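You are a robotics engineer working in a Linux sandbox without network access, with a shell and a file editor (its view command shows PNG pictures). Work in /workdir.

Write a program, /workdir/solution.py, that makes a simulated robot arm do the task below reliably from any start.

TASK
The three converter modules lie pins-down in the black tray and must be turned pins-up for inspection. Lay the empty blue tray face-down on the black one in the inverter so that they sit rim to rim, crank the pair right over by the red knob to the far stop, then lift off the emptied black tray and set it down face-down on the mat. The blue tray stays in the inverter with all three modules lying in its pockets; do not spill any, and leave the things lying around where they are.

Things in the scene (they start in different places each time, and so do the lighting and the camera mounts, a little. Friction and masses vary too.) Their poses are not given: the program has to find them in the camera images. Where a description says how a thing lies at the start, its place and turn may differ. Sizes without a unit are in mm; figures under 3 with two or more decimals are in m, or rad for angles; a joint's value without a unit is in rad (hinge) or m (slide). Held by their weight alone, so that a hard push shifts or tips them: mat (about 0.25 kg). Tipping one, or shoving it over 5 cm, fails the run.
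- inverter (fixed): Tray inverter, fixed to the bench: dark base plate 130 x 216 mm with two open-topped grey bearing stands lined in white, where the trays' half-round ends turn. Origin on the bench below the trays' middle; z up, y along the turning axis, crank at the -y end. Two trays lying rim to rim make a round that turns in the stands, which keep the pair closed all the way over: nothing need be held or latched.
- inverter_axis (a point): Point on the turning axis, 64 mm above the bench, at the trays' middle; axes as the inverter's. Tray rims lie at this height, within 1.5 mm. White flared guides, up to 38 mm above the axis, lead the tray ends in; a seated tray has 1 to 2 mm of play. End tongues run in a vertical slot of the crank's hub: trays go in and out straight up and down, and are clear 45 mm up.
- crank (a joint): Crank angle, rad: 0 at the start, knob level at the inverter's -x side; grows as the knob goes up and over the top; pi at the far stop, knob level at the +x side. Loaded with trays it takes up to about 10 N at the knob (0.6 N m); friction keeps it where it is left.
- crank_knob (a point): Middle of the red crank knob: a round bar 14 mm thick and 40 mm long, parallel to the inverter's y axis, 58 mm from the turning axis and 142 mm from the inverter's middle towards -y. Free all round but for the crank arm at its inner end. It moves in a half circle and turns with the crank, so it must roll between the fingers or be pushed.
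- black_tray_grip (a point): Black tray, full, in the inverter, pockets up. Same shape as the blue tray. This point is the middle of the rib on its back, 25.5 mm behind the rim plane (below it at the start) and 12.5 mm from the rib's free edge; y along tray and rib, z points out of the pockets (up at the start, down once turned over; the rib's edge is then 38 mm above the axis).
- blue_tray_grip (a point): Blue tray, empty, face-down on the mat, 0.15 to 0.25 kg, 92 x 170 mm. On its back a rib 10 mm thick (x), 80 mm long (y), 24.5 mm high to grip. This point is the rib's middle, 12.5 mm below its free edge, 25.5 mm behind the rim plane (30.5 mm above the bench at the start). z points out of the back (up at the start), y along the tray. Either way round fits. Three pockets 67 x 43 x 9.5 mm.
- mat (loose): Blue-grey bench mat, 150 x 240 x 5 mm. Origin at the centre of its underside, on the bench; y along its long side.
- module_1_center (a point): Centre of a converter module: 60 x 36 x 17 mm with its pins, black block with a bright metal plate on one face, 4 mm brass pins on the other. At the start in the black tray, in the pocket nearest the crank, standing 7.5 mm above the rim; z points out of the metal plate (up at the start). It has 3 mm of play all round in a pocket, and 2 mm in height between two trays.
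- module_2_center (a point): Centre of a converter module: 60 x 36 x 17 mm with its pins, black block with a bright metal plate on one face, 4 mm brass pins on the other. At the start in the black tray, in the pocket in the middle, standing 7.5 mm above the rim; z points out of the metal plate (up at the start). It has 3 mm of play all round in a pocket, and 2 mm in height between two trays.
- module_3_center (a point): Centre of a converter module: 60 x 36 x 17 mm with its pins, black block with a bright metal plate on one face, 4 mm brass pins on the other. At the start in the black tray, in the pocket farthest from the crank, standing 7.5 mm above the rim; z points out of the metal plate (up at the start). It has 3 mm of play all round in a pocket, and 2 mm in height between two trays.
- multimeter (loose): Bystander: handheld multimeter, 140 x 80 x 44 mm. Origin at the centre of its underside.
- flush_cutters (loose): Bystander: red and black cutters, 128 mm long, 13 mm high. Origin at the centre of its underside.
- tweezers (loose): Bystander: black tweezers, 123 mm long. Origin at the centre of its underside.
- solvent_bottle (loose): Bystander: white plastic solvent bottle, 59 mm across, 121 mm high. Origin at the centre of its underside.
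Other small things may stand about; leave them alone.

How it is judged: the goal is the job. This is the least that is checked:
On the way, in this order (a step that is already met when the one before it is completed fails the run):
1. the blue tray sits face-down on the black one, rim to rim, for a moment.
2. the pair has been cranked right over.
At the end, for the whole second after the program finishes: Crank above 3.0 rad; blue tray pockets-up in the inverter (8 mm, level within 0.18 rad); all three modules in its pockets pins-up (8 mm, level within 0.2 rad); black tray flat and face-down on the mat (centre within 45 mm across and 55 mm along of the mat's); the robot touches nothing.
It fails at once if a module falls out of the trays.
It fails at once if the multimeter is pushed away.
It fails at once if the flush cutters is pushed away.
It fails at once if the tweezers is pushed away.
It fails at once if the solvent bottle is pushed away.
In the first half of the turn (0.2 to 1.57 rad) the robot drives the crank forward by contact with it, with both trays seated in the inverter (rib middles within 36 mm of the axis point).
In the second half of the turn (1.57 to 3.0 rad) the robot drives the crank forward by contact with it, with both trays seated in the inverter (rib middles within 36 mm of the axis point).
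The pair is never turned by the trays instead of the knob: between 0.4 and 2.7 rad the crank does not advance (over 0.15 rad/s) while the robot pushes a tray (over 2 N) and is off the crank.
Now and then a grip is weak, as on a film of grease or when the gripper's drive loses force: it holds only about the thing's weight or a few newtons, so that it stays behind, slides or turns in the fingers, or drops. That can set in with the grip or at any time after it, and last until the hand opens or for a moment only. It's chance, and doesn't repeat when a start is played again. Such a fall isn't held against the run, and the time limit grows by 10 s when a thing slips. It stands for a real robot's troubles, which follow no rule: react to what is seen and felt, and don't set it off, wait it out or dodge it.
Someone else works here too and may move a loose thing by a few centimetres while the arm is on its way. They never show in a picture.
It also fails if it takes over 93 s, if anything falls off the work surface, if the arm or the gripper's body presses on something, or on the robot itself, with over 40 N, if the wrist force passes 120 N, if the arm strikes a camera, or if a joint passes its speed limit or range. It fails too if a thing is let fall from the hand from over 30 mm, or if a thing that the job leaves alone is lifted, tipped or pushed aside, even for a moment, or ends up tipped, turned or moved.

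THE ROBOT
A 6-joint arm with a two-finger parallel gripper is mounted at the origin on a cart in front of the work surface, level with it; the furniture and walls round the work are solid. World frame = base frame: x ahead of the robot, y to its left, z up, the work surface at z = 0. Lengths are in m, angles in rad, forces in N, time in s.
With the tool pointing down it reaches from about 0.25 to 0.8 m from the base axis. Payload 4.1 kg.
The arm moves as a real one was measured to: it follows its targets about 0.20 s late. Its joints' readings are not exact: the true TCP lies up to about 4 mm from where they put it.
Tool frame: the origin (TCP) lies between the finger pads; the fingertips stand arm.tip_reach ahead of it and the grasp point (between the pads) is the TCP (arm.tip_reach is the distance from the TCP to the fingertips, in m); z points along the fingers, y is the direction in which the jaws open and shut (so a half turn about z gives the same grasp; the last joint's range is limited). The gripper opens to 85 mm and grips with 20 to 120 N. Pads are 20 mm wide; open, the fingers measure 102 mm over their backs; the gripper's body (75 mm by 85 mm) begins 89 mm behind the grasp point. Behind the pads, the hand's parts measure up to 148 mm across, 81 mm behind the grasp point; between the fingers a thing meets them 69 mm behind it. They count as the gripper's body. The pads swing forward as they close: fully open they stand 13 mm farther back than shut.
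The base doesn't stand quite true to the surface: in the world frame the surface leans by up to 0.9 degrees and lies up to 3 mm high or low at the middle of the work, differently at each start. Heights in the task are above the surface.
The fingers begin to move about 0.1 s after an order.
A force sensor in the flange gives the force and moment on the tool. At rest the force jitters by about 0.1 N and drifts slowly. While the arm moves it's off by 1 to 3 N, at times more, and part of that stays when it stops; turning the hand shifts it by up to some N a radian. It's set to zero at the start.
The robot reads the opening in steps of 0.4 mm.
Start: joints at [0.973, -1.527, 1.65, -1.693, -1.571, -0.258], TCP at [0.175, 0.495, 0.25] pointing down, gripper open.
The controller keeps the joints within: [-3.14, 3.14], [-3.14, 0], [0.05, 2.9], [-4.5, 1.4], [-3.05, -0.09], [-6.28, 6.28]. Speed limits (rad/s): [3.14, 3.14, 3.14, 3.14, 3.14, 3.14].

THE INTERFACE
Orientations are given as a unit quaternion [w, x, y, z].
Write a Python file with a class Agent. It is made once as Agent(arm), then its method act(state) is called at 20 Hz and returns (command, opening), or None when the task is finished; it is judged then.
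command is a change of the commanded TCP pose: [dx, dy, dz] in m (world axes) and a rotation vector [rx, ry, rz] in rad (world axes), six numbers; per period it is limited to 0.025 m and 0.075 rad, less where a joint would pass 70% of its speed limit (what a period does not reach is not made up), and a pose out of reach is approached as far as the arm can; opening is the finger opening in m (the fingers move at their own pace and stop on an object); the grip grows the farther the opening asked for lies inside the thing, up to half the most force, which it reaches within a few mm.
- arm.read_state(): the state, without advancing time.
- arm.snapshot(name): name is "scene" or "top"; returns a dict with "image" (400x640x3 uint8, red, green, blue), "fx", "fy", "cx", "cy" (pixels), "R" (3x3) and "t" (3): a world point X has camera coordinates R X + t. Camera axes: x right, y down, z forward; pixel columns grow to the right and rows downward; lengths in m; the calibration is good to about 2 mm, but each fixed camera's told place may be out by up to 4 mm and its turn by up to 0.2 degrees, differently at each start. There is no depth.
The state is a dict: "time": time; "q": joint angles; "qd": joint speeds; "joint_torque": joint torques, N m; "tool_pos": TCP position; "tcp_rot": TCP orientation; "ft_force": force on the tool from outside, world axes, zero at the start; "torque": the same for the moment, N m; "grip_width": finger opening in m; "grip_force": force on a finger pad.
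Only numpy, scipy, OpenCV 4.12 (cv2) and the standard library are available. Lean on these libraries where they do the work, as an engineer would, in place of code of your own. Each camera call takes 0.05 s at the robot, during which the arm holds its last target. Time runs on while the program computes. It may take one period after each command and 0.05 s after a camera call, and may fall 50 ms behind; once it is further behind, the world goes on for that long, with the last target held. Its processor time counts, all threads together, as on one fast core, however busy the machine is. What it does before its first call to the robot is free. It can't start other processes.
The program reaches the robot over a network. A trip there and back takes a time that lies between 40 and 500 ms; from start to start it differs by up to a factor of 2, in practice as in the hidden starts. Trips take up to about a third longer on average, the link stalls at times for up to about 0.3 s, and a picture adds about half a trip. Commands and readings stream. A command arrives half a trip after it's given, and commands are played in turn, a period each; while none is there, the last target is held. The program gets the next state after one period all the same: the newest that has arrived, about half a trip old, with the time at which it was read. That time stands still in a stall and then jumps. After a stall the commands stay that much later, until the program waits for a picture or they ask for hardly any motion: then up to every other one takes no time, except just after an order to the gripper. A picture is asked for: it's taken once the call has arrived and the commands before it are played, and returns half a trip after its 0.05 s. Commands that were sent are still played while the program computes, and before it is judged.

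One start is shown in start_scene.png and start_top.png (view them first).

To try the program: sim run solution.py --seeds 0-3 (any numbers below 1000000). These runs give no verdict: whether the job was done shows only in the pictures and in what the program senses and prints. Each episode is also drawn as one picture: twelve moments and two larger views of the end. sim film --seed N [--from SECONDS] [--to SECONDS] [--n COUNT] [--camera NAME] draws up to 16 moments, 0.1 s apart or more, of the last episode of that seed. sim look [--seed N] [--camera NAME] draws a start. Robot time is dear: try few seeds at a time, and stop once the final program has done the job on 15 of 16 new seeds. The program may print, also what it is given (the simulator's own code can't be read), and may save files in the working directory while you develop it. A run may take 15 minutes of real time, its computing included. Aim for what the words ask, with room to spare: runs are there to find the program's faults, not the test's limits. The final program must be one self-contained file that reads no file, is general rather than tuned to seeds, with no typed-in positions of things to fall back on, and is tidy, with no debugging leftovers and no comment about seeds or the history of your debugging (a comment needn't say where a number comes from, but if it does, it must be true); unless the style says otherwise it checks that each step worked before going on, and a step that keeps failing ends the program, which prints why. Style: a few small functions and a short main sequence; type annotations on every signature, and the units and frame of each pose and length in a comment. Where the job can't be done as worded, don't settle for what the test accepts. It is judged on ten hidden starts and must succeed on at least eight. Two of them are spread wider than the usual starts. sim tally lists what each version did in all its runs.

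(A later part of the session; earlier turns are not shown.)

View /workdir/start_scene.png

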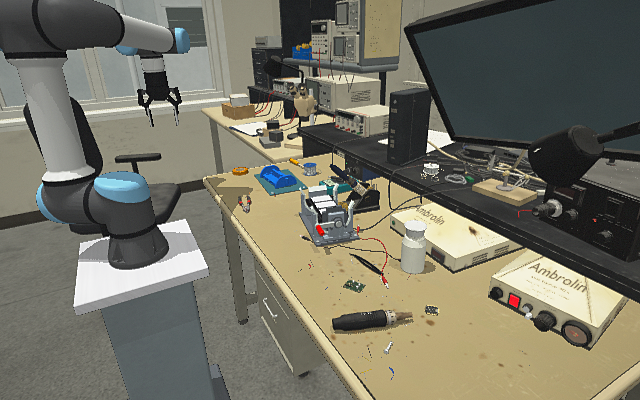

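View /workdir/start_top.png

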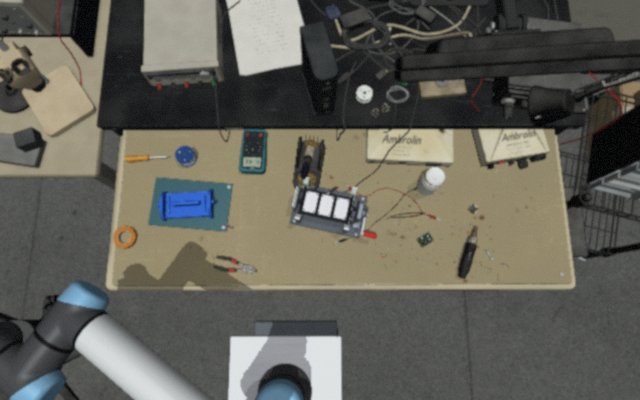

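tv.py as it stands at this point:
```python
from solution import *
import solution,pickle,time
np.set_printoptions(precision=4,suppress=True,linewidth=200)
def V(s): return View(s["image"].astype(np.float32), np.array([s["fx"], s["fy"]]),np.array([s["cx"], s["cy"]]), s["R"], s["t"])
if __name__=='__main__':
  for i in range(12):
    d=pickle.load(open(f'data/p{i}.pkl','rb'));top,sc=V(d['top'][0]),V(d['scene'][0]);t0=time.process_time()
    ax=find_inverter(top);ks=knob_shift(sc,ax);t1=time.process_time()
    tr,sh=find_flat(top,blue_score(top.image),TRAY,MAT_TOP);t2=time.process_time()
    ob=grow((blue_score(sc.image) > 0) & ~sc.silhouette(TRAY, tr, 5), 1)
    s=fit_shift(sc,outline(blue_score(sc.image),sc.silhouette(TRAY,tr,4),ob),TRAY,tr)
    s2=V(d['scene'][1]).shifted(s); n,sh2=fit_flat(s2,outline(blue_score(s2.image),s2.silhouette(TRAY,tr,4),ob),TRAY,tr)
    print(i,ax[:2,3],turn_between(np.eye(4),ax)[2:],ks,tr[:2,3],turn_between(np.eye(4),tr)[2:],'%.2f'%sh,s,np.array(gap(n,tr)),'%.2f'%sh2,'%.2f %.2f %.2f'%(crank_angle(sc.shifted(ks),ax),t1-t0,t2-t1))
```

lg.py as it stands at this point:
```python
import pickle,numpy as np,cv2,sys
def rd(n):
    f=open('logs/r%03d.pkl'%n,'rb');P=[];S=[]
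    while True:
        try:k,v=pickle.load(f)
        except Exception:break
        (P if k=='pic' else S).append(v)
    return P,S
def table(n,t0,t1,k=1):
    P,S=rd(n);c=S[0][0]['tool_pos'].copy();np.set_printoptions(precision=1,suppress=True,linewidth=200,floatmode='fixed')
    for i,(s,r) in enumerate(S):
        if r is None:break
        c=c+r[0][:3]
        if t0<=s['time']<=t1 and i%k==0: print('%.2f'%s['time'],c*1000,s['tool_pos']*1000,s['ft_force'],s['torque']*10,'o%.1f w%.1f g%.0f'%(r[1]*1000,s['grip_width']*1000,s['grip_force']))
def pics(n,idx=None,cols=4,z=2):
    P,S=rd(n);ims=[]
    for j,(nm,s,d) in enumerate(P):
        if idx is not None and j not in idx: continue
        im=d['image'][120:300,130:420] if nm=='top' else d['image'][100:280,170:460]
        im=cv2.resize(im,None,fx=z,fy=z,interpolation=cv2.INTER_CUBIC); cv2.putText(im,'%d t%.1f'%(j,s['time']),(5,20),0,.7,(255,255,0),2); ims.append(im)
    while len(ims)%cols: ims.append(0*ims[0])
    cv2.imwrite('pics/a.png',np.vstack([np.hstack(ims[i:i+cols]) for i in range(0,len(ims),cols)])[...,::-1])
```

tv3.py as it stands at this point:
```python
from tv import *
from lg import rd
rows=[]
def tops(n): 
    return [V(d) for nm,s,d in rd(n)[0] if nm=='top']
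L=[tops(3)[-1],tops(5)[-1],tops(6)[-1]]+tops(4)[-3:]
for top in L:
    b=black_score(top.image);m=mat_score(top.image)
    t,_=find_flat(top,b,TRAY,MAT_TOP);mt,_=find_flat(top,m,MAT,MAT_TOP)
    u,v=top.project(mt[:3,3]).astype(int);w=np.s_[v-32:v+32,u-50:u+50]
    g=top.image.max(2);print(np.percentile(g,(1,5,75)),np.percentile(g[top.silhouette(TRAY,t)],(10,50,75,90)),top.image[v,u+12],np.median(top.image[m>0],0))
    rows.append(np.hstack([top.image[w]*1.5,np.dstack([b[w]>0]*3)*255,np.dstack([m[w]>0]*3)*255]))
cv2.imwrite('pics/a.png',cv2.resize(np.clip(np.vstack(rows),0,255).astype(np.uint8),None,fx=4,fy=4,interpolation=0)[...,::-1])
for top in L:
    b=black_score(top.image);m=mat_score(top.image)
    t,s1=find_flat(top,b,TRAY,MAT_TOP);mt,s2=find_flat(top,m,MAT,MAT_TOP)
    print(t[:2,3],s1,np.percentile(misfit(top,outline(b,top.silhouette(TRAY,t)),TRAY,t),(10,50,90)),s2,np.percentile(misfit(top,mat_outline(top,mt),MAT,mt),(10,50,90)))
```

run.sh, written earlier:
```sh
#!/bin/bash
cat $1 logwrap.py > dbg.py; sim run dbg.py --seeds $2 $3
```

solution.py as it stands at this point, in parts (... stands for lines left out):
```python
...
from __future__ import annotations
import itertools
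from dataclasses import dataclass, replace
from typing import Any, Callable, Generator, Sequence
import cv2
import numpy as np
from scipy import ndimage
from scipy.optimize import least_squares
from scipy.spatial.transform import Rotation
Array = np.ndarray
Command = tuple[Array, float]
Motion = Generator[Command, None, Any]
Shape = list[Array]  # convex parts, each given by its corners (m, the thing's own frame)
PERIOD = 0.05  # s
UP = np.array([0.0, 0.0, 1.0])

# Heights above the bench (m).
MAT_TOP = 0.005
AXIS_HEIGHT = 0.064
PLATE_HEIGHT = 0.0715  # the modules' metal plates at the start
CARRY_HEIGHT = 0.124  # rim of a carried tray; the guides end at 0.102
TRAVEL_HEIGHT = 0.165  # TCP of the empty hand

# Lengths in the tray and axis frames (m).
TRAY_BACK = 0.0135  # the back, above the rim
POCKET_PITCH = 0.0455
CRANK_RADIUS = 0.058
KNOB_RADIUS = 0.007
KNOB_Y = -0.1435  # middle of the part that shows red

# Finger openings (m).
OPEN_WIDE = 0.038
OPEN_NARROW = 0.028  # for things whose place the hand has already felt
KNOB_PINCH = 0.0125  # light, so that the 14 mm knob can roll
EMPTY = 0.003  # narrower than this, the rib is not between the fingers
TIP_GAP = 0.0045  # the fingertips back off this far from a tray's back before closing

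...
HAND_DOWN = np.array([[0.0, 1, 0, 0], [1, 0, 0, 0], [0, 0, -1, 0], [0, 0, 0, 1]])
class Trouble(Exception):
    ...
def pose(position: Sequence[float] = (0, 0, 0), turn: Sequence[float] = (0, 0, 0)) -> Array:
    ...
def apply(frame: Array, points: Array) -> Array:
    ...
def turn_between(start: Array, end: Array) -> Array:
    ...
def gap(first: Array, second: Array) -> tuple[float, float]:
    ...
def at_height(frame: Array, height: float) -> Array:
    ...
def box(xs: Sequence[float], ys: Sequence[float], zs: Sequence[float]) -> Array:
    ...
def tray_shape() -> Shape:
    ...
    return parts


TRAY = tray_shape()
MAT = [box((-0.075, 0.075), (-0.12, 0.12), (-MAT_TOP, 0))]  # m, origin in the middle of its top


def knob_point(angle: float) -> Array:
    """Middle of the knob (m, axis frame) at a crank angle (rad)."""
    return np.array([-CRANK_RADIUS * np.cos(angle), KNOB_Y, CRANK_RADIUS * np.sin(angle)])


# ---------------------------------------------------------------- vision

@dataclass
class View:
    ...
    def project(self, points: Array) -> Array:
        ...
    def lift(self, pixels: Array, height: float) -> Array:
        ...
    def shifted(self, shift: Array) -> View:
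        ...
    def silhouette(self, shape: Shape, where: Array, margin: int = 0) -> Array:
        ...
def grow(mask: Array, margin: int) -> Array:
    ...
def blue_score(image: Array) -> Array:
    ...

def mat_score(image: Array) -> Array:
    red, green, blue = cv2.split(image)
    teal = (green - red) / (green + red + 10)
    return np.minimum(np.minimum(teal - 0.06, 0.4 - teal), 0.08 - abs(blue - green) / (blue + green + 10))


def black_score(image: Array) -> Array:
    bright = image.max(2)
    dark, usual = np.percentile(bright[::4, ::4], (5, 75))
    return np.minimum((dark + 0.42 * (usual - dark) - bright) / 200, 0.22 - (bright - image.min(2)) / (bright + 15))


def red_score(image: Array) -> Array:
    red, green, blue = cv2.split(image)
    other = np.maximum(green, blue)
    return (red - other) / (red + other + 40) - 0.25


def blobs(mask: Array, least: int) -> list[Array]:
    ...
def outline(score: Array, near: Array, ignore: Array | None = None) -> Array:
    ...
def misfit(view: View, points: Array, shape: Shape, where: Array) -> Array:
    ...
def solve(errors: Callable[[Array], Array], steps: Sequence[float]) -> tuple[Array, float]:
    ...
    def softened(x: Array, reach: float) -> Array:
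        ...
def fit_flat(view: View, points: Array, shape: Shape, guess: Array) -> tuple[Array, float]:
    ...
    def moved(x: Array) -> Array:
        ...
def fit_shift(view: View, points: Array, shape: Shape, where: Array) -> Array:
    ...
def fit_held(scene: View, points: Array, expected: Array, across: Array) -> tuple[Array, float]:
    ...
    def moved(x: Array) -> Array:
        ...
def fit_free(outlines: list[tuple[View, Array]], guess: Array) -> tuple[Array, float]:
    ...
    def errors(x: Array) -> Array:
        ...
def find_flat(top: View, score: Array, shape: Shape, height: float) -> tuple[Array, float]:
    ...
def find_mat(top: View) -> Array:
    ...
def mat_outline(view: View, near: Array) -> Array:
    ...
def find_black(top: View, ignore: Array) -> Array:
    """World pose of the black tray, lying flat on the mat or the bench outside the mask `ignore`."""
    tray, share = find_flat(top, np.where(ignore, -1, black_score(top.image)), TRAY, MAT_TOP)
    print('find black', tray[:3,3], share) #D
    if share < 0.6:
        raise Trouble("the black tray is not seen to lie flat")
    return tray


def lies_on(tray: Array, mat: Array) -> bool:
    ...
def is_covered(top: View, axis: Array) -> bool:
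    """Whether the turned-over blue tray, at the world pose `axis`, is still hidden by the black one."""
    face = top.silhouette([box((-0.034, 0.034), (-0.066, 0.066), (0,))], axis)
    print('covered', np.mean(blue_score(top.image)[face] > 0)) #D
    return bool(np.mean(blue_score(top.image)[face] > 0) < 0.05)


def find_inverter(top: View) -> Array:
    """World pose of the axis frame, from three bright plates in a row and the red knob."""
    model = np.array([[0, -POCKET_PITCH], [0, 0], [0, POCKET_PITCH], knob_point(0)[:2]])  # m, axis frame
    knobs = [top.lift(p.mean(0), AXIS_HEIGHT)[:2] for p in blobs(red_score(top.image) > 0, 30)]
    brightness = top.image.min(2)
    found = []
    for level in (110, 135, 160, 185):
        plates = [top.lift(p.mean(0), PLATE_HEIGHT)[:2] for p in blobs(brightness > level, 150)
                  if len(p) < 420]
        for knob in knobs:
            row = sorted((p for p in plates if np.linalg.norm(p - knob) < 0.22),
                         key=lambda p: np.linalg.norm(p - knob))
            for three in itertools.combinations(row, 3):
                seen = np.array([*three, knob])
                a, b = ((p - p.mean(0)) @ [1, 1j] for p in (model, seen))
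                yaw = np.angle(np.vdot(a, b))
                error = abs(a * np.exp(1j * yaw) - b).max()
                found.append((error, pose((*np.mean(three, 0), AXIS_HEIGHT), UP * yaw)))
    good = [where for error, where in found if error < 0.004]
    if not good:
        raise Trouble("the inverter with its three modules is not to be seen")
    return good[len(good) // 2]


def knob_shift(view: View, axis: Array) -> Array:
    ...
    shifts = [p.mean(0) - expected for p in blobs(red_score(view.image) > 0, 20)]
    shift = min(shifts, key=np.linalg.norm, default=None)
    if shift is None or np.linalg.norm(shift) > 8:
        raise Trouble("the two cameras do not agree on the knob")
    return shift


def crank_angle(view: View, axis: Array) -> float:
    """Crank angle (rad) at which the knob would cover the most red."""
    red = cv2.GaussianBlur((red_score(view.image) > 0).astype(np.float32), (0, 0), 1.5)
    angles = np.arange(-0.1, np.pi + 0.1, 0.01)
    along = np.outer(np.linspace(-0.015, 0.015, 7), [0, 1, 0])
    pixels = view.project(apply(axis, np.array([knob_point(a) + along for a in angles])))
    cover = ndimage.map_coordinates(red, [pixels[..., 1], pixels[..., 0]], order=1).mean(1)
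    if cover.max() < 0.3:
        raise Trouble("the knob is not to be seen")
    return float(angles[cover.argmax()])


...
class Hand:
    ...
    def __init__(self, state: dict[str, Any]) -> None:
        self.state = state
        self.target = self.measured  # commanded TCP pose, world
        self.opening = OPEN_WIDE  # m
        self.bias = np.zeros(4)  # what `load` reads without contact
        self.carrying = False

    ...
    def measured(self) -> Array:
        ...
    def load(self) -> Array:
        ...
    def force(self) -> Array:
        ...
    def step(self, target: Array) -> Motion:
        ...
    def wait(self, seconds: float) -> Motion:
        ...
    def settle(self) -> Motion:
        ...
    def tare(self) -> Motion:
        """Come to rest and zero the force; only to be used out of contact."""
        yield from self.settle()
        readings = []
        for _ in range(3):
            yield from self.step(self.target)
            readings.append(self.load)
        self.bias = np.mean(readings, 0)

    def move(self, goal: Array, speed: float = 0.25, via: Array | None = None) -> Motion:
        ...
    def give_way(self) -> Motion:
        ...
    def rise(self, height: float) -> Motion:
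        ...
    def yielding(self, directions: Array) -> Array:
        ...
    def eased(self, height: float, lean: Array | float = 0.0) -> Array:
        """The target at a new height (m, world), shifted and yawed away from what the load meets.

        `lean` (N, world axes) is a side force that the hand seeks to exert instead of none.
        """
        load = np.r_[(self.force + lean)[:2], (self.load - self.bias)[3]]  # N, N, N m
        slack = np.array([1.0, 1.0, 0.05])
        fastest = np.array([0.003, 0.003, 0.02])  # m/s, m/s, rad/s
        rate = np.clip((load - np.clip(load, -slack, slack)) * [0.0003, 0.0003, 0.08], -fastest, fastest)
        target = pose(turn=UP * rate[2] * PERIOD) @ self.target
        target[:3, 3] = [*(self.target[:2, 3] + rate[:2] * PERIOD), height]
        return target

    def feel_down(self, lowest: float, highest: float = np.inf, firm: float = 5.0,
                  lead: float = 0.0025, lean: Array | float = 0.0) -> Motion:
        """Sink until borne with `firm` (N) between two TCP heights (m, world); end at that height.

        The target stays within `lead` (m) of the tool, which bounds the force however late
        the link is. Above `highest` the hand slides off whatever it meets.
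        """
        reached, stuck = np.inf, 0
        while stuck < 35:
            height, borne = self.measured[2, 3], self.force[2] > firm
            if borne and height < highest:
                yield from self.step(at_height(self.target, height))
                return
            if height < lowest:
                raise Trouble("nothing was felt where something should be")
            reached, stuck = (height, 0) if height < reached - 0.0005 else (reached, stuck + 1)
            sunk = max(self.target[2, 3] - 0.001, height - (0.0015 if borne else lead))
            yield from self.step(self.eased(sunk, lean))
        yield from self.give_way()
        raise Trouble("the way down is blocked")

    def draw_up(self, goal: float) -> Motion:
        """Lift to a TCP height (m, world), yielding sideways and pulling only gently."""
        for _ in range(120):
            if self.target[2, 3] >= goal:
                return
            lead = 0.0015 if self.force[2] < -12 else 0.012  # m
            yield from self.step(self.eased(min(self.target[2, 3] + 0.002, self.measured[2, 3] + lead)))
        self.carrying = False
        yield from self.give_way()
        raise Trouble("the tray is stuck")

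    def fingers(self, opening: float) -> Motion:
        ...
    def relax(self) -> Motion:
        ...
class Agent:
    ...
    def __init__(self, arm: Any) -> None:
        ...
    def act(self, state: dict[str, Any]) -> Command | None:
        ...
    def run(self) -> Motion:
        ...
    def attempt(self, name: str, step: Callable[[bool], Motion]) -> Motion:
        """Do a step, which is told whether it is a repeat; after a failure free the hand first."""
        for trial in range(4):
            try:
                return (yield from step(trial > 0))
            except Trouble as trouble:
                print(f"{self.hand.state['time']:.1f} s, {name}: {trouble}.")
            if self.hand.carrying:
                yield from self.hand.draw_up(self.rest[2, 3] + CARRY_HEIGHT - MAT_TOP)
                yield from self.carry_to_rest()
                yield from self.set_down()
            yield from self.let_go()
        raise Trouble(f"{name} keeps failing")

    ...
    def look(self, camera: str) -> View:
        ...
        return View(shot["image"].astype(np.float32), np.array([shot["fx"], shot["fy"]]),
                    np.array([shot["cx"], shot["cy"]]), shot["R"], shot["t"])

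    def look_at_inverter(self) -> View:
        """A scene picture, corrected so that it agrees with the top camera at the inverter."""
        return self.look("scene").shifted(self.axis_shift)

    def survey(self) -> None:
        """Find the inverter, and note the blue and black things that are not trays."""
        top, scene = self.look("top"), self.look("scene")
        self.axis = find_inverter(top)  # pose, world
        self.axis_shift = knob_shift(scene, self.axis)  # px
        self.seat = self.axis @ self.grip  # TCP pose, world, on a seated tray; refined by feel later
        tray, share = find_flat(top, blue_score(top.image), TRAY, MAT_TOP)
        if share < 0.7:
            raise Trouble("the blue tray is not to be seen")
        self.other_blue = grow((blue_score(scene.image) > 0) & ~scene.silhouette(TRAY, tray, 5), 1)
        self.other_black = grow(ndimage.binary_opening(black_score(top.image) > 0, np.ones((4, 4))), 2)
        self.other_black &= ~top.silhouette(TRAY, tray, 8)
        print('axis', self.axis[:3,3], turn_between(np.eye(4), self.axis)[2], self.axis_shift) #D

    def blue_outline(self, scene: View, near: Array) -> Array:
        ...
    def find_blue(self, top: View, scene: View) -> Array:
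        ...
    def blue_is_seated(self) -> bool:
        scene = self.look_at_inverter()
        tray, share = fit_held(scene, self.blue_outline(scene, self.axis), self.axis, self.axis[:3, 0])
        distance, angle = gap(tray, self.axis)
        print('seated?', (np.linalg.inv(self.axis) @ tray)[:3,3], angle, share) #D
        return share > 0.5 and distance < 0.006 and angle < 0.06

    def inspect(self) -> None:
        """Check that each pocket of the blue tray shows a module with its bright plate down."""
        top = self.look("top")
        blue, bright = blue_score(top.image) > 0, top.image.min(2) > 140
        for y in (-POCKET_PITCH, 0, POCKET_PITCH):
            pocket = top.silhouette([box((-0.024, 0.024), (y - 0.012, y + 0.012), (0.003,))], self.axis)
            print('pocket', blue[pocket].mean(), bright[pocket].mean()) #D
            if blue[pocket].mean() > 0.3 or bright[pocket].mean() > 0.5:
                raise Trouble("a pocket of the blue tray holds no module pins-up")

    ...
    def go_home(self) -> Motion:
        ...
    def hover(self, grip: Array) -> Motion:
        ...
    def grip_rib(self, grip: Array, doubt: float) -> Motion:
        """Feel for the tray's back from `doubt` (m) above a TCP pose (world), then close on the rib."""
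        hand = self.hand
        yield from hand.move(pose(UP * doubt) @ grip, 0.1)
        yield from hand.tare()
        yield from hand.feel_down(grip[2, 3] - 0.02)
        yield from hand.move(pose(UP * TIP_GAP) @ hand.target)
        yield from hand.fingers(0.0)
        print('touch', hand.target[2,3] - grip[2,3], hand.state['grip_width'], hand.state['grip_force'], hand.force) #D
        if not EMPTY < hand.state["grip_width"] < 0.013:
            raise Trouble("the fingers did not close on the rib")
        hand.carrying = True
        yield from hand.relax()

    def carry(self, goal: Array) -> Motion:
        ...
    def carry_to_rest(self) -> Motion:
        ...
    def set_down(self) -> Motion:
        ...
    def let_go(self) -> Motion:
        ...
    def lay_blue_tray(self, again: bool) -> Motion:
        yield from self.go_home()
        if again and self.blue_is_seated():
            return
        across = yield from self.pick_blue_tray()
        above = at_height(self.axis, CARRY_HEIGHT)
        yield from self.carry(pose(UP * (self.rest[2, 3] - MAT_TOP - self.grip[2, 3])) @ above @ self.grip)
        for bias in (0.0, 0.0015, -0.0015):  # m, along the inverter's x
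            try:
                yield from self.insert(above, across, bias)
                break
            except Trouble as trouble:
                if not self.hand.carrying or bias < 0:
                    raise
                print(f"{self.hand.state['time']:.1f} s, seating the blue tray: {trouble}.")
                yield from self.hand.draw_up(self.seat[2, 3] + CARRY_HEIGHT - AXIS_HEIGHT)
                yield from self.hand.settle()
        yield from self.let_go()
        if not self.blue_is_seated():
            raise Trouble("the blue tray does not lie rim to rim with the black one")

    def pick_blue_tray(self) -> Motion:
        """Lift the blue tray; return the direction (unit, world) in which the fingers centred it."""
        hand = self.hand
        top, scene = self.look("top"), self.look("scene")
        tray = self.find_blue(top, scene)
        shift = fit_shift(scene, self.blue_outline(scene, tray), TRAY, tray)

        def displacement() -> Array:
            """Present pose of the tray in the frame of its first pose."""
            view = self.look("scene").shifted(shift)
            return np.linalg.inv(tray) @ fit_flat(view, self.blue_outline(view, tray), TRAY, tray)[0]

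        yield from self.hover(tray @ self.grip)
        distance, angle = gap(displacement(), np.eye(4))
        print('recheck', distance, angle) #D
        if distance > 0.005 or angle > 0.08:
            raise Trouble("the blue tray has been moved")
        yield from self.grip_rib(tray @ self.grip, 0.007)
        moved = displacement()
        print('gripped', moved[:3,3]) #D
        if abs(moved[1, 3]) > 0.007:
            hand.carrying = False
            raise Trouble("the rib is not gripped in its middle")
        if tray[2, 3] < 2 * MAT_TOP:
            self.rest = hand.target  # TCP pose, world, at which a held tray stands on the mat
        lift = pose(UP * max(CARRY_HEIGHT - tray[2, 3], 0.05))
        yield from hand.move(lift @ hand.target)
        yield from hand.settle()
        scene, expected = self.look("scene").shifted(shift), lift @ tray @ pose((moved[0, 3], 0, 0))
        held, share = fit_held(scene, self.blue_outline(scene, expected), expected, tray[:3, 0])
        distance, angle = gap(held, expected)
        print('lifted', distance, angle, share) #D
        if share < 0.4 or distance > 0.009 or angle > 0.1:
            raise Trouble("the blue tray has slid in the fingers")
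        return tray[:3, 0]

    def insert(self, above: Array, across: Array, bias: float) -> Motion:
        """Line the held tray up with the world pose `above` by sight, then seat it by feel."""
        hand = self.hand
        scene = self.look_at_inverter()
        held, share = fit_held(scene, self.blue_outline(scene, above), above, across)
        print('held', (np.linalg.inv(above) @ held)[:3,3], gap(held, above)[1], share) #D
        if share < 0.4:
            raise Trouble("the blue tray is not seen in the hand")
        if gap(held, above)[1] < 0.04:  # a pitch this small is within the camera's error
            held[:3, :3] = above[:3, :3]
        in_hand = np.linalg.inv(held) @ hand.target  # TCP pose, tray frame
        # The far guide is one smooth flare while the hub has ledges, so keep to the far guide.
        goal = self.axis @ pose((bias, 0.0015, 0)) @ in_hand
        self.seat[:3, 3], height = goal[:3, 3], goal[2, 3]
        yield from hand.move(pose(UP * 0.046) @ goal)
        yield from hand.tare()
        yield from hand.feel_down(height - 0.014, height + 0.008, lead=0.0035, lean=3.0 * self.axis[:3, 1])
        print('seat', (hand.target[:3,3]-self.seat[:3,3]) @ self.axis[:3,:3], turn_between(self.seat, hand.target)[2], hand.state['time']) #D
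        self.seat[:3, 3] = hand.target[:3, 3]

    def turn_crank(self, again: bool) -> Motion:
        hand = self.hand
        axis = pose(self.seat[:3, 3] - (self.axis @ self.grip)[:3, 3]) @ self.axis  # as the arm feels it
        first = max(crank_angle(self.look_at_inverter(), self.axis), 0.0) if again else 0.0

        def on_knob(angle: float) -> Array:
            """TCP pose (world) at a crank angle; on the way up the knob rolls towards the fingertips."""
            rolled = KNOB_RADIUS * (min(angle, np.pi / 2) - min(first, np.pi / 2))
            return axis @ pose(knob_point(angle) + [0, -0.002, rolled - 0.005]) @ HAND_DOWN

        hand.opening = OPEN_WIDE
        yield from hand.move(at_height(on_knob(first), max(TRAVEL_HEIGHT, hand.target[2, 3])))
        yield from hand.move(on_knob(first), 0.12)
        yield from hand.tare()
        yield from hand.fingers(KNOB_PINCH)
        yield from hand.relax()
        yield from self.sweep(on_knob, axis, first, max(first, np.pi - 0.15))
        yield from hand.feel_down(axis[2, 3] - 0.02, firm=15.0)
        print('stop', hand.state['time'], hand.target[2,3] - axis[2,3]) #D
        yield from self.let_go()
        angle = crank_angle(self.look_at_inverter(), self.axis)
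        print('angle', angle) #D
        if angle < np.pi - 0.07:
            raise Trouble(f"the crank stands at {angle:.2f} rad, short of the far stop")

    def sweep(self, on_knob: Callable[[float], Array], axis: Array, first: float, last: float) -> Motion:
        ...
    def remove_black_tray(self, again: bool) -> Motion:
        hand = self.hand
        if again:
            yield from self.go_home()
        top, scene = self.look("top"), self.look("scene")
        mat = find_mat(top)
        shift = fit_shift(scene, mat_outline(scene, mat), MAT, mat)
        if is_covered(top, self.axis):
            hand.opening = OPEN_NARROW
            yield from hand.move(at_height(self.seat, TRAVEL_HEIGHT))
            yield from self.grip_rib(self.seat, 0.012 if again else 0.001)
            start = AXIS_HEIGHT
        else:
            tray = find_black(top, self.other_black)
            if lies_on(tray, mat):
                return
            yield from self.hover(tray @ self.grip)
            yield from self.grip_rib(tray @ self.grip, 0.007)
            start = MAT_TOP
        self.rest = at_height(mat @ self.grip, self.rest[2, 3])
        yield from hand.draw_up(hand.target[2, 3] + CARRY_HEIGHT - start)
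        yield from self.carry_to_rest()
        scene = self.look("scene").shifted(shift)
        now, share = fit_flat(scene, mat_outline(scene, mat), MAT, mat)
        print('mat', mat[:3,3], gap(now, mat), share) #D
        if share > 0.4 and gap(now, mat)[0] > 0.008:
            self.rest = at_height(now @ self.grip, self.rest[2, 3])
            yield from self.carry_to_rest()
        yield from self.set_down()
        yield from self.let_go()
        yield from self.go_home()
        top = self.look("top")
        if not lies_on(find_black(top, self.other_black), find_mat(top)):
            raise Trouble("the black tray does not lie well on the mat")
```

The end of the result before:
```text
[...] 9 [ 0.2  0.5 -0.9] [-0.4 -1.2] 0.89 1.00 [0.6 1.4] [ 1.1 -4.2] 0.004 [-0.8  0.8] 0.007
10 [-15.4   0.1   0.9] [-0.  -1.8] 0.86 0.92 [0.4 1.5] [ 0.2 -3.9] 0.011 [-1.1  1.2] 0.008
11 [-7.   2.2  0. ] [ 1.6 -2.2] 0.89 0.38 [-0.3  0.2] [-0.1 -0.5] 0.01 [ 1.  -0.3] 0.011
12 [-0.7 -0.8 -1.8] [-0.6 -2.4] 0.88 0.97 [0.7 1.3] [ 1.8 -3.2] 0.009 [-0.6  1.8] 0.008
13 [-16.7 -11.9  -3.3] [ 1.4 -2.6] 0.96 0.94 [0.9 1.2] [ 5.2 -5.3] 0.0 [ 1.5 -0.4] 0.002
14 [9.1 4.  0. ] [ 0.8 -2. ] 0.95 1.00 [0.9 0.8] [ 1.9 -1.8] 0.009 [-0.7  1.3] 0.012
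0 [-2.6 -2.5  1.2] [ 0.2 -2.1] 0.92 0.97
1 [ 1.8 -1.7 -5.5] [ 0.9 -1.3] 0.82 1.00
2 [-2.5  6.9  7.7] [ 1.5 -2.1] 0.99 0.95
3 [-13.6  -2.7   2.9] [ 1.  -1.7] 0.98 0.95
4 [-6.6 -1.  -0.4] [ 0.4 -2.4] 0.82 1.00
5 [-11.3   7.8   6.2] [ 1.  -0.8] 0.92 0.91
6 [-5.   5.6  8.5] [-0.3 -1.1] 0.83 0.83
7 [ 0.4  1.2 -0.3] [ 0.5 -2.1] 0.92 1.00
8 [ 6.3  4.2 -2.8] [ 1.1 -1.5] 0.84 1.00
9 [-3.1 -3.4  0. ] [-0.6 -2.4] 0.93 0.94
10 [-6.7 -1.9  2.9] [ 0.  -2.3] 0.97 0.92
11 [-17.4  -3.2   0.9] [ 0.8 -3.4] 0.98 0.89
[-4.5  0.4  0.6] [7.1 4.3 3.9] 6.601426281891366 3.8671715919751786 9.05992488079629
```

```bash
cd /workdir; cat > tv3.py <<'E'
from tv import *
from lg import rd
rows=[]
for n in map(int,sys.argv[1:]) if (sys:=__import__('sys')) else 0:
    T=[V(d) for nm,s,d in rd(n)[0] if nm=='top'];top=T[-1];t0=T[0]
    tr,_=find_flat(t0,blue_score(t0.image),TRAY,MAT_TOP)
    ob=grow(ndimage.binary_opening(black_score(t0.image) > 0, np.ones((4, 4))), 2)&~t0.silhouette(TRAY, tr, 8)
    b=np.where(ob,-1,black_score(top.image));m=mat_score(top.image)
    t,s=find_flat(top,b,TRAY,MAT_TOP);mt,s2=find_flat(top,m,MAT,MAT_TOP)
    u,v=top.project(mt[:3,3]).astype(int);w=np.s_[v-32:v+32,u-50:u+50]
    print(n,s,s2,t[:2,3],mt[:2,3],top.image[v,u+12],top.image[v+17,u],top.image[v+19,u+3])
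    rows.append(np.hstack([top.image[w]*1.5,np.dstack([b[w]>0,b[w]>0,ob[w]])*255,np.dstack([m[w]>0]*3)*255]))
cv2.imwrite('pics/a.png',cv2.resize(np.clip(np.vstack(rows),0,255).astype(np.uint8),None,fx=4,fy=4,interpolation=0)[...,::-1])
E
python3 tv3.py 12 14 9
```

View /workdir/pics/a.png

```text
12 0.27900552486187846 0.7821428571428571 [0.4448 0.2467] [0.4786 0.2507] [43. 43. 38.] [57. 67. 65.] [61. 79. 79.]
14 0.8198198198198198 0.9818840579710145 [0.512  0.2992] [0.5064 0.3037] [28. 33. 31.] [ 64.  95. 100.] [ 64.  96. 100.]
9 0.87 0.802013422818792 [0.5474 0.2913] [0.5441 0.2869] [30. 30. 28.] [ 94. 128. 135.] [ 96. 130. 136.]
```

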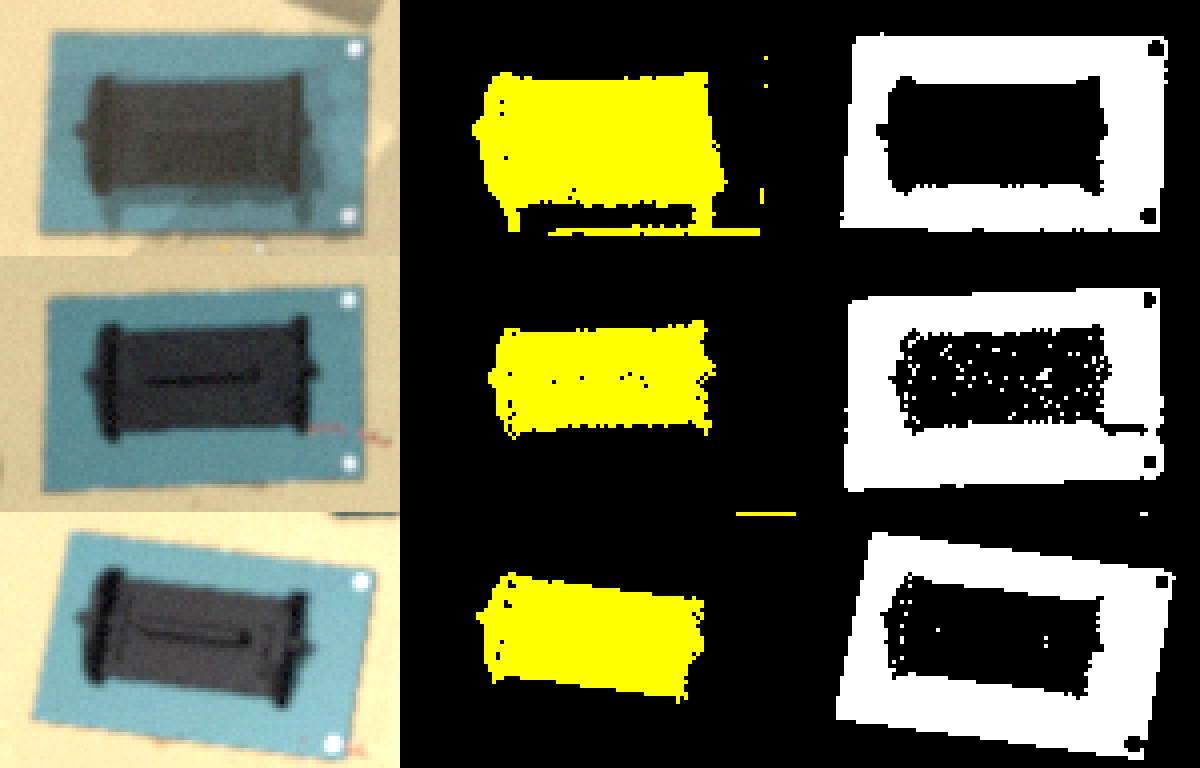

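```bash
cd /workdir; python3 - <<'E'
s=open('solution.py').read()
def rep(a,b):
    global s
    assert s.count(a)==1,(s.count(a),a)
    s=s.replace(a,b)
def between(a,b,new):
    global s
    i=s.index(a);j=s.index(b,i);s=s[:i]+new+s[j:]
rep("CARRY_HEIGHT = 0.124","CARRY_HEIGHT = 0.127")
rep('''

def knob_point(''','''BASE = [box((-0.064, 0.064), (-0.117, 0.099), (-AXIS_HEIGHT, -0.057))]  # m, axis frame
PLATES = [box((-0.03, 0.03), (y - 0.018, y + 0.018), (PLATE_HEIGHT - AXIS_HEIGHT,))
          for y in POCKETS]  # m, axis frame


def knob_point(''')
rep("POCKET_PITCH = 0.0455","POCKETS = (-0.0455, 0.0, 0.0455)  # y of their middles")
rep("[[0, -POCKET_PITCH], [0, 0], [0, POCKET_PITCH], knob_point(0)[:2]]","[*([0, y] for y in POCKETS), knob_point(0)[:2]]")
rep("for y in (-POCKET_PITCH, 0, POCKET_PITCH):","for y in POCKETS:")
between("def black_score","def red_score",'''def black_score(image: Array, tolerance: float = 1.0) -> Array:
    bright = image.max(2)
    dark, usual = np.percentile(bright[::4, ::4], (5, 75))
    return np.minimum((dark + 0.42 * tolerance * (usual - dark) - bright) / 200,
                      0.22 * tolerance - (bright - image.min(2)) / (bright + 15))


def grey_score(image: Array) -> Array:
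    """Grey as against the tan bench."""
    red, _, blue = cv2.split(image)
    return 0.09 - (red - blue) / (red + blue + 10)


''')
between("    tray, share = find_flat(top, np.where(ignore","    print('find black'",'''    scores = (np.where(ignore, -1, black_score(top.image, tolerance)) for tolerance in (0.55, 0.75, 1.0))
    tray, share = max((find_flat(top, score, TRAY, MAT_TOP) for score in scores), key=lambda fit: fit[1])
''')
rep('''    if share < 0.6:
        raise Trouble("the black''','''    if share < 0.5:
        raise Trouble("the black''')
rep("> 0) < 0.05)","> 0) < 0.15)")
between("    return good[len(good) // 2]","def crank_angle",'''    return refine_yaw(top, good[len(good) // 2])


def refine_yaw(top: View, axis: Array) -> Array:
    """The axis frame's world pose, yawed to the long edges of the base plate."""
    points = outline(grey_score(top.image), top.silhouette(BASE, axis))
    base, share = fit_flat(top, points[abs(misfit(top, points, BASE, axis)) < 2], BASE, axis)
    turn = turn_between(axis, base)
    print('yaw', turn[2], share) #D
    return axis @ pose(turn=turn) if share > 0.6 and abs(turn[2]) < 0.03 else axis


def inverter_shifts(scene: View, axis: Array) -> tuple[Array, Array]:
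    """Corrections (px) that make the scene view agree with the world pose `axis`: at the knob, at the trays."""
    expected = scene.project(apply(axis, knob_point(0)))
    shifts = [pixels.mean(0) - expected for pixels in blobs(red_score(scene.image) > 0, 20)]
    at_knob = min(shifts, key=np.linalg.norm, default=None)
    if at_knob is None or np.linalg.norm(at_knob) > 8:
        raise Trouble("the two cameras do not agree on the knob")
    scene = scene.shifted(at_knob)
    plates, brightness = scene.silhouette(PLATES, axis), scene.image.min(2)
    points = outline(brightness - 0.7 * np.percentile(brightness[plates], 70), ndimage.binary_erosion(plates))
    return at_knob, at_knob + fit_shift(scene, points, PLATES, axis)


''')
rep("self.axis_shift = knob_shift(scene, self.axis)  # px","self.knob_shift, self.axis_shift = inverter_shifts(scene, self.axis)  # px")
rep('''    def survey(''','''    def read_crank(self) -> float:
        """Crank angle (rad), by sight."""
        return crank_angle(self.look("scene").shifted(self.knob_shift), self.axis)

    def as_felt(self, seen: Array) -> Array:
        """A world pose from the cameras, shifted by what the arm's readings were off at the seat."""
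        return pose(self.seat[:3, 3] - (self.axis @ self.grip)[:3, 3]) @ seen

    def survey(''')
s=s.replace("crank_angle(self.look_at_inverter(), self.axis)","self.read_crank()")
rep("axis = pose(self.seat[:3, 3] - (self.axis @ self.grip)[:3, 3]) @ self.axis  # as the arm feels it","axis = self.as_felt(self.axis)")
rep("at_height(mat @ self.grip,","at_height(self.as_felt(mat) @ self.grip,")
rep("at_height(now @ self.grip,","at_height(self.as_felt(now) @ self.grip,")
rep("gap(now, mat)[0] > 0.008","gap(now, mat)[0] > 0.014")
rep('''        self.other_blue =''','''        self.rest = tray @ self.grip  # TCP pose, world, at which a held tray stands on the mat
        self.other_blue =''')
rep("self.rest = hand.target  # TCP pose, world, at which a held tray stands on the mat","self.rest = hand.target")
rep("return share > 0.5 and distance < 0.006 and angle < 0.06","return share > 0.45 and distance < 0.007 and angle < 0.06")
# force handling
between("    @property\n    def load(","    def step(",'''    @property
    def reading(self) -> Array:
        """Force (N) and moment (N m) as the sensor gives them, world axes."""
        return np.r_[self.state["ft_force"], self.state["torque"]]

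    @property
    def force(self) -> Array:
        """Contact force on the tool (N, world axes)."""
        return (self.reading - self.bias)[:3]

    @property
    def moment(self) -> Array:
        """Contact moment (N m, world axes) about the middle of a held tray's rim plane."""
        return (self.reading - self.bias)[3:] + np.cross(UP * SENSOR_HEIGHT, self.force)

''')
rep("np.zeros(4)  # what `load` reads without contact","np.zeros(6)  # `reading` without contact")
rep("readings.append(self.load)","readings.append(self.reading)")
rep("# Finger openings","SENSOR_HEIGHT = 0.31  # m, from a held tray's rim up to the point the sensor's moment refers to\n\n# Finger openings")
between("        load = np.r_[(self.force + lean)","        target = pose(turn=UP * rate[2]",'''        load = np.r_[(self.force + lean)[:2], self.moment[2]]  # N, N, N m
        # A moment that a push on one end explains calls for a shift, not a turn.
        slack = np.array([1.0, 1.0, 0.04 + 0.08 * np.linalg.norm(self.force[:2])])
        fastest = np.array([0.003, 0.003, 0.02])  # m/s, m/s, rad/s
        rate = np.clip((load - np.clip(load, -slack, slack)) * [0.0003, 0.0003, 0.08], -fastest, fastest)
''')
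between("    def feel_down(","    def draw_up(",'''    def feel_down(self, lowest: float, highest: float = np.inf, firm: float = 5.0,
                  lead: float = 0.0025, lean: Array | float = 0.0) -> Motion:
        """Sink until borne with `firm` (N); return whether that was below `highest`.

        `lowest` and `highest` are TCP heights (m, world). Above `highest` the hand slides off
        slopes and stops only on a ledge. The target stays within `lead` (m) of the tool,
        which bounds the force however late the link is.
        """
        reached, stuck, level = np.inf, 0, 0
        while stuck < 30 and level < 6:
            height, force = self.measured[2, 3], self.force
            borne = force[2] > firm
            if borne and height < highest:
                yield from self.step(at_height(self.target, height))
                return True
            if height < lowest:
                raise Trouble("nothing was felt where something should be")
            reached, stuck = (height, 0) if height < reached - 0.0005 else (reached, stuck + 1)
            level = level + 1 if borne and np.linalg.norm(force[:2]) < 0.4 * force[2] else 0
            sunk = max(self.target[2, 3] - 0.001, height - (0.0013 if borne else lead))
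            yield from self.step(self.eased(sunk, lean))
        return False

''')
between("        for bias in (0.0, 0.0015","        yield from self.let_go()\n        if not self.blue","        yield from self.insert(self.line_up(above, across))\n")
between("    def insert(","    def turn_crank(",'''    def line_up(self, above: Array, across: Array) -> Array:
        """TCP pose (world) that seats the tray now held at about the world pose `above`."""
        scene = self.look_at_inverter()
        held, share = fit_held(scene, self.blue_outline(scene, above), above, across)
        print('held', (np.linalg.inv(above) @ held)[:3,3], gap(held, above)[1], share) #D
        if share < 0.4:
            raise Trouble("the blue tray is not seen in the hand")
        if gap(held, above)[1] < 0.04:  # a pitch this small is within the camera's error
            held[:3, :3] = above[:3, :3]
        return self.axis @ np.linalg.inv(held) @ self.hand.target

    def insert(self, goal: Array) -> Motion:
        """Lower the held tray by feel into its seat, expected at the TCP pose `goal` (world)."""
        hand = self.hand
        across, along = self.axis[:3, 0], self.axis[:3, 1]
        self.seat[:3, 3] = goal[:3, 3]
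        # The far guide is one smooth flare while the hub has steps, so keep to the far guide.
        yield from hand.move(pose(UP * 0.046 + along * 0.0015) @ goal)
        yield from hand.tare()
        for _ in range(6):
            if (yield from hand.feel_down(goal[2, 3] - 0.014, goal[2, 3] + 0.008, lead=0.0035, lean=3.0 * along)):
                print('seat', (hand.target[:3,3]-goal[:3,3]) @ self.axis[:3,:3], turn_between(goal, hand.target)[2], hand.state['time']) #D
                self.seat[:3, 3] = hand.target[:3, 3]
                return
            # The tongue stands on an edge of the slot; the moment tells which.
            aside = across * 0.0012 * np.sign(hand.moment @ along)
            print('ledge', hand.state['time'], (hand.measured[:3,3]-goal[:3,3]) @ self.axis[:3,:3], hand.force, np.cross(hand.moment, UP) @ self.axis[:3,:3] / -hand.force[2]) #D
            yield from hand.move(at_height(hand.target, hand.measured[2, 3] + 0.002))
            yield from hand.move(pose(aside) @ hand.target)
            yield from hand.settle()
        raise Trouble("the blue tray does not go into the inverter")

''')
rep('''        yield from hand.feel_down(grip[2, 3] - 0.02)
''','''        yield from hand.feel_down(grip[2, 3] - 0.02)
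''')
rep('''        if abs(moved[1, 3]) > 0.007:
            hand.carrying = False
            raise Trouble("the rib is not gripped in its middle")
        if tray[2, 3] < 2 * MAT_TOP:
            self.rest = hand.target
        lift = pose(UP * max(CARRY_HEIGHT - tray[2, 3], 0.05))
        yield from hand.move(lift @ hand.target)
''','''        if abs(moved[1, 3]) > 0.007:
            hand.carrying = False
            raise Trouble("the rib is not gripped in its middle")
        self.rest = hand.target
        lift = pose(UP * (CARRY_HEIGHT - tray[2, 3]))
        yield from hand.move(lift @ hand.target)
''')
rep('''        moved = displacement()
''','''        if tray[2, 3] > 2 * MAT_TOP:  # it has fallen on or against the inverter
            yield from hand.draw_up(CARRY_HEIGHT + self.grip[2, 3])
            return tray[:3, 0]
        moved = displacement()
''')
open('solution.py','w').write(s)
E
python3 tv3.py 12 >/dev/null; python3 - <<'E'
from tv import *
from lg import rd
for n in [3,5,6,7,8,9,10,11,12,14]:
    T=[V(d) for nm,s,d in rd(n)[0] if nm=='top'];top=T[-1];t0=T[0]
    tr,_=find_flat(t0,blue_score(t0.image),TRAY,MAT_TOP)
    ob=grow(ndimage.binary_opening(black_score(t0.image) > 0, np.ones((4, 4))), 2)&~t0.silhouette(TRAY, tr, 8)
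    print(lies_on(find_black(top,ob),find_mat(top)))
E
cat > f.sh <<'E'
grep -vE "pocket|find mat|covered 0.0$|drawn|^    (flat|gripped|axis|recheck 0.00[0-2])"
E
./run.sh solution.py 20,25,26,27 | bash f.sh
```

```text
find black [0.5544 0.2808 0.005 ] 0.9386792452830188
find mat 0.8846153846153846
True
find black [0.5204 0.2112 0.005 ] 0.8823529411764706
find mat 1.0
True
find black [0.4679 0.2721 0.005 ] 0.9896907216494846
find mat 1.0
True
find black [0.5011 0.1708 0.005 ] 0.9419642857142857
find mat 1.0
True
find black [0.546  0.2937 0.005 ] 0.9279279279279279
find mat 0.8978102189781022
True
find black [0.5474 0.2913 0.005 ] 0.87
find mat 0.802013422818792
True
find black [0.4707 0.1997 0.005 ] 0.9948979591836735
find mat 0.9963768115942029
True
find black [0.5386 0.2539 0.005 ] 0.9435897435897436
find mat 0.9615384615384616
True
find black [0.4749 0.2533 0.005 ] 0.9553571428571429
find mat 0.7821428571428571
True
find black [0.512  0.2992 0.005 ] 0.8198198198198198
find mat 0.9818840579710145
True
seed 20: ran (49.75 s, 0.24 s of it while the program computed)
  peaks (forces smoothed over 0.04 s; joint_speed as a share of its limit): {'wrist_N': 35.49, 'joint_speed': 0.29}
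  printed:
    LOG logs/r016.pkl
    yaw -0.002202178901759453 0.9339622641509434
    touch -0.0020844941055393543 0.005984 62.40082320640795 [0.3825 0.4434 0.1383]
    lifted 0.0007199667623332981 0.019667041996534632 0.8175675675675675
    held [ 0.0011 -0.0005  0.0001] 0.02739031599605369 0.7835051546391752
    seat [0.     0.0041 0.0007] 4.4958661002032177e-20 17.2667
    seated? [-0.0003 -0.0003  0.0027] 0.010525400554437852 0.6462264150943396
    stop 30.2917 0.0032333884974735244
    angle 3.129999999999998
    touch 0.00165830727382478 0.0056099999999999995 62.12474886327982 [ 0.1918 -0.6997 -0.9502]
    mat [0.5435 0.2872 0.005 ] (0.009113554451817885, 0.010461437695913104) 0.6030927835051546
    down 0.0012601730842204048
    find black [0.5431 0.29   0.005 ] 0.96
    Done: the three modules lie pins-up in the blue tray.
seed 25: ran (50.8 s, 0.24 s of it while the program computed)
  peaks (forces smoothed over 0.04 s; joint_speed as a share of its limit): {'wrist_N': 39.5, 'joint_speed': 0.3}
  printed:
    LOG logs/r018.pkl
    yaw -0.0010047811713161578 0.9056603773584906
    touch -0.0002562079561464689 0.005984 62.647554612049134 [0.1455 0.4001 2.1727]
    lifted 0.0004944486334496327 0.014668566489329467 0.7534246575342466
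    held [-0.0005 -0.0005  0.0019] 0.016246136369647952 0.7843137254901961
    seat [-0.0003  0.004   0.0044] 5.626611082226827e-19 16.6667
    seated? [-0.0002 -0.0003  0.0018] 0.01057253745446303 0.6352941176470588
    stop 29.8417 0.003931598800669581
    angle 3.169999999999998
    touch -0.0026732072061600443 0.0056099999999999995 62.13836620096117 [ 0.0769 -0.3486 -1.8657]
    mat [0.4784 0.2511 0.005 ] (0.006433738637596617, 0.0018639095158232463) 0.5931372549019608
    down 0.0005796003873143885
    find black [0.4763 0.2502 0.005 ] 0.98
    Done: the three modules lie pins-up in the blue tray.
seed 26: ran (52.4 s, 0.26 s of it while the program computed)
  peaks (forces smoothed over 0.04 s; joint_speed as a share of its limit): {'wrist_N': 37.15, 'joint_speed': 0.33}
  printed:
    LOG logs/r017.pkl
    yaw -0.011794182539506998 0.9565217391304348
    touch -0.003761926641543095 0.005984 62.526039239019156 [ 0.2441 -0.0158  0.9069]
    lifted 0.0006671318690844925 0.014019666451918059 0.8
    held [-0.0005 -0.0002 -0.0007] 0.007981918985460652 0.7535545023696683
    seat [ 0.0002  0.0037 -0.    ] 0.0 17.975
    seated? [-0.0006 -0.0001  0.0009] 0.005508749262416472 0.6563876651982379
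    stop 31.7167 0.002002571574937065
    angle 3.1599999999999984
    touch 0.0013348321081263353 0.0056099999999999995 62.27612238144502 [ 0.0227 -0.4815 -1.2951]
    mat [0.4741 0.2595 0.005 ] (0.00046061839478701497, 0.004570970040239219) 0.953125
    down 0.0009650642827859005
    find black [0.4746 0.2599 0.005 ] 0.9895833333333334
    Done: the three modules lie pins-up in the blue tray.
seed 27: ran (52.87 s, 0.31 s of it while the program computed)
  peaks (forces smoothed over 0.04 s; joint_speed as a share of its limit): {'wrist_N': 38.33, 'joint_speed': 0.32}
  printed:
    LOG logs/r015.pkl
    yaw 0.004014587713177777 0.9543568464730291
    touch 0.006200567011813041 0.005984 62.444160087034106 [-0.0396  0.2634  0.2173]
    lifted 0.0008957466361924856 0.017655085685901777 0.8088235294117647
    held [ 0.0074 -0.0003  0.0063] 0.007688900910729331 0.7636363636363637
    seat [ 0.0001  0.0062 -0.0018] 0.0 18.6167
    seated? [-0.001   0.0002  0.0007] 0.006886696906025804 0.6769911504424779
    stop 32.1 0.003351474033423313
    angle 3.1199999999999983
    touch 0.0016131177221017784 0.0056099999999999995 62.01493067666888 [ 1.1138 -0.3658 -1.6759]
    mat [0.5065 0.3039 0.005 ] (0.0014684822080159579, 0.008434064938367668) 0.9829545454545454
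    down 0.0008330238955135336
    find black [0.5033 0.3096 0.005 ] 0.6586538461538461
    Done: the three modules lie pins-up in the blue tray.
4 run
```

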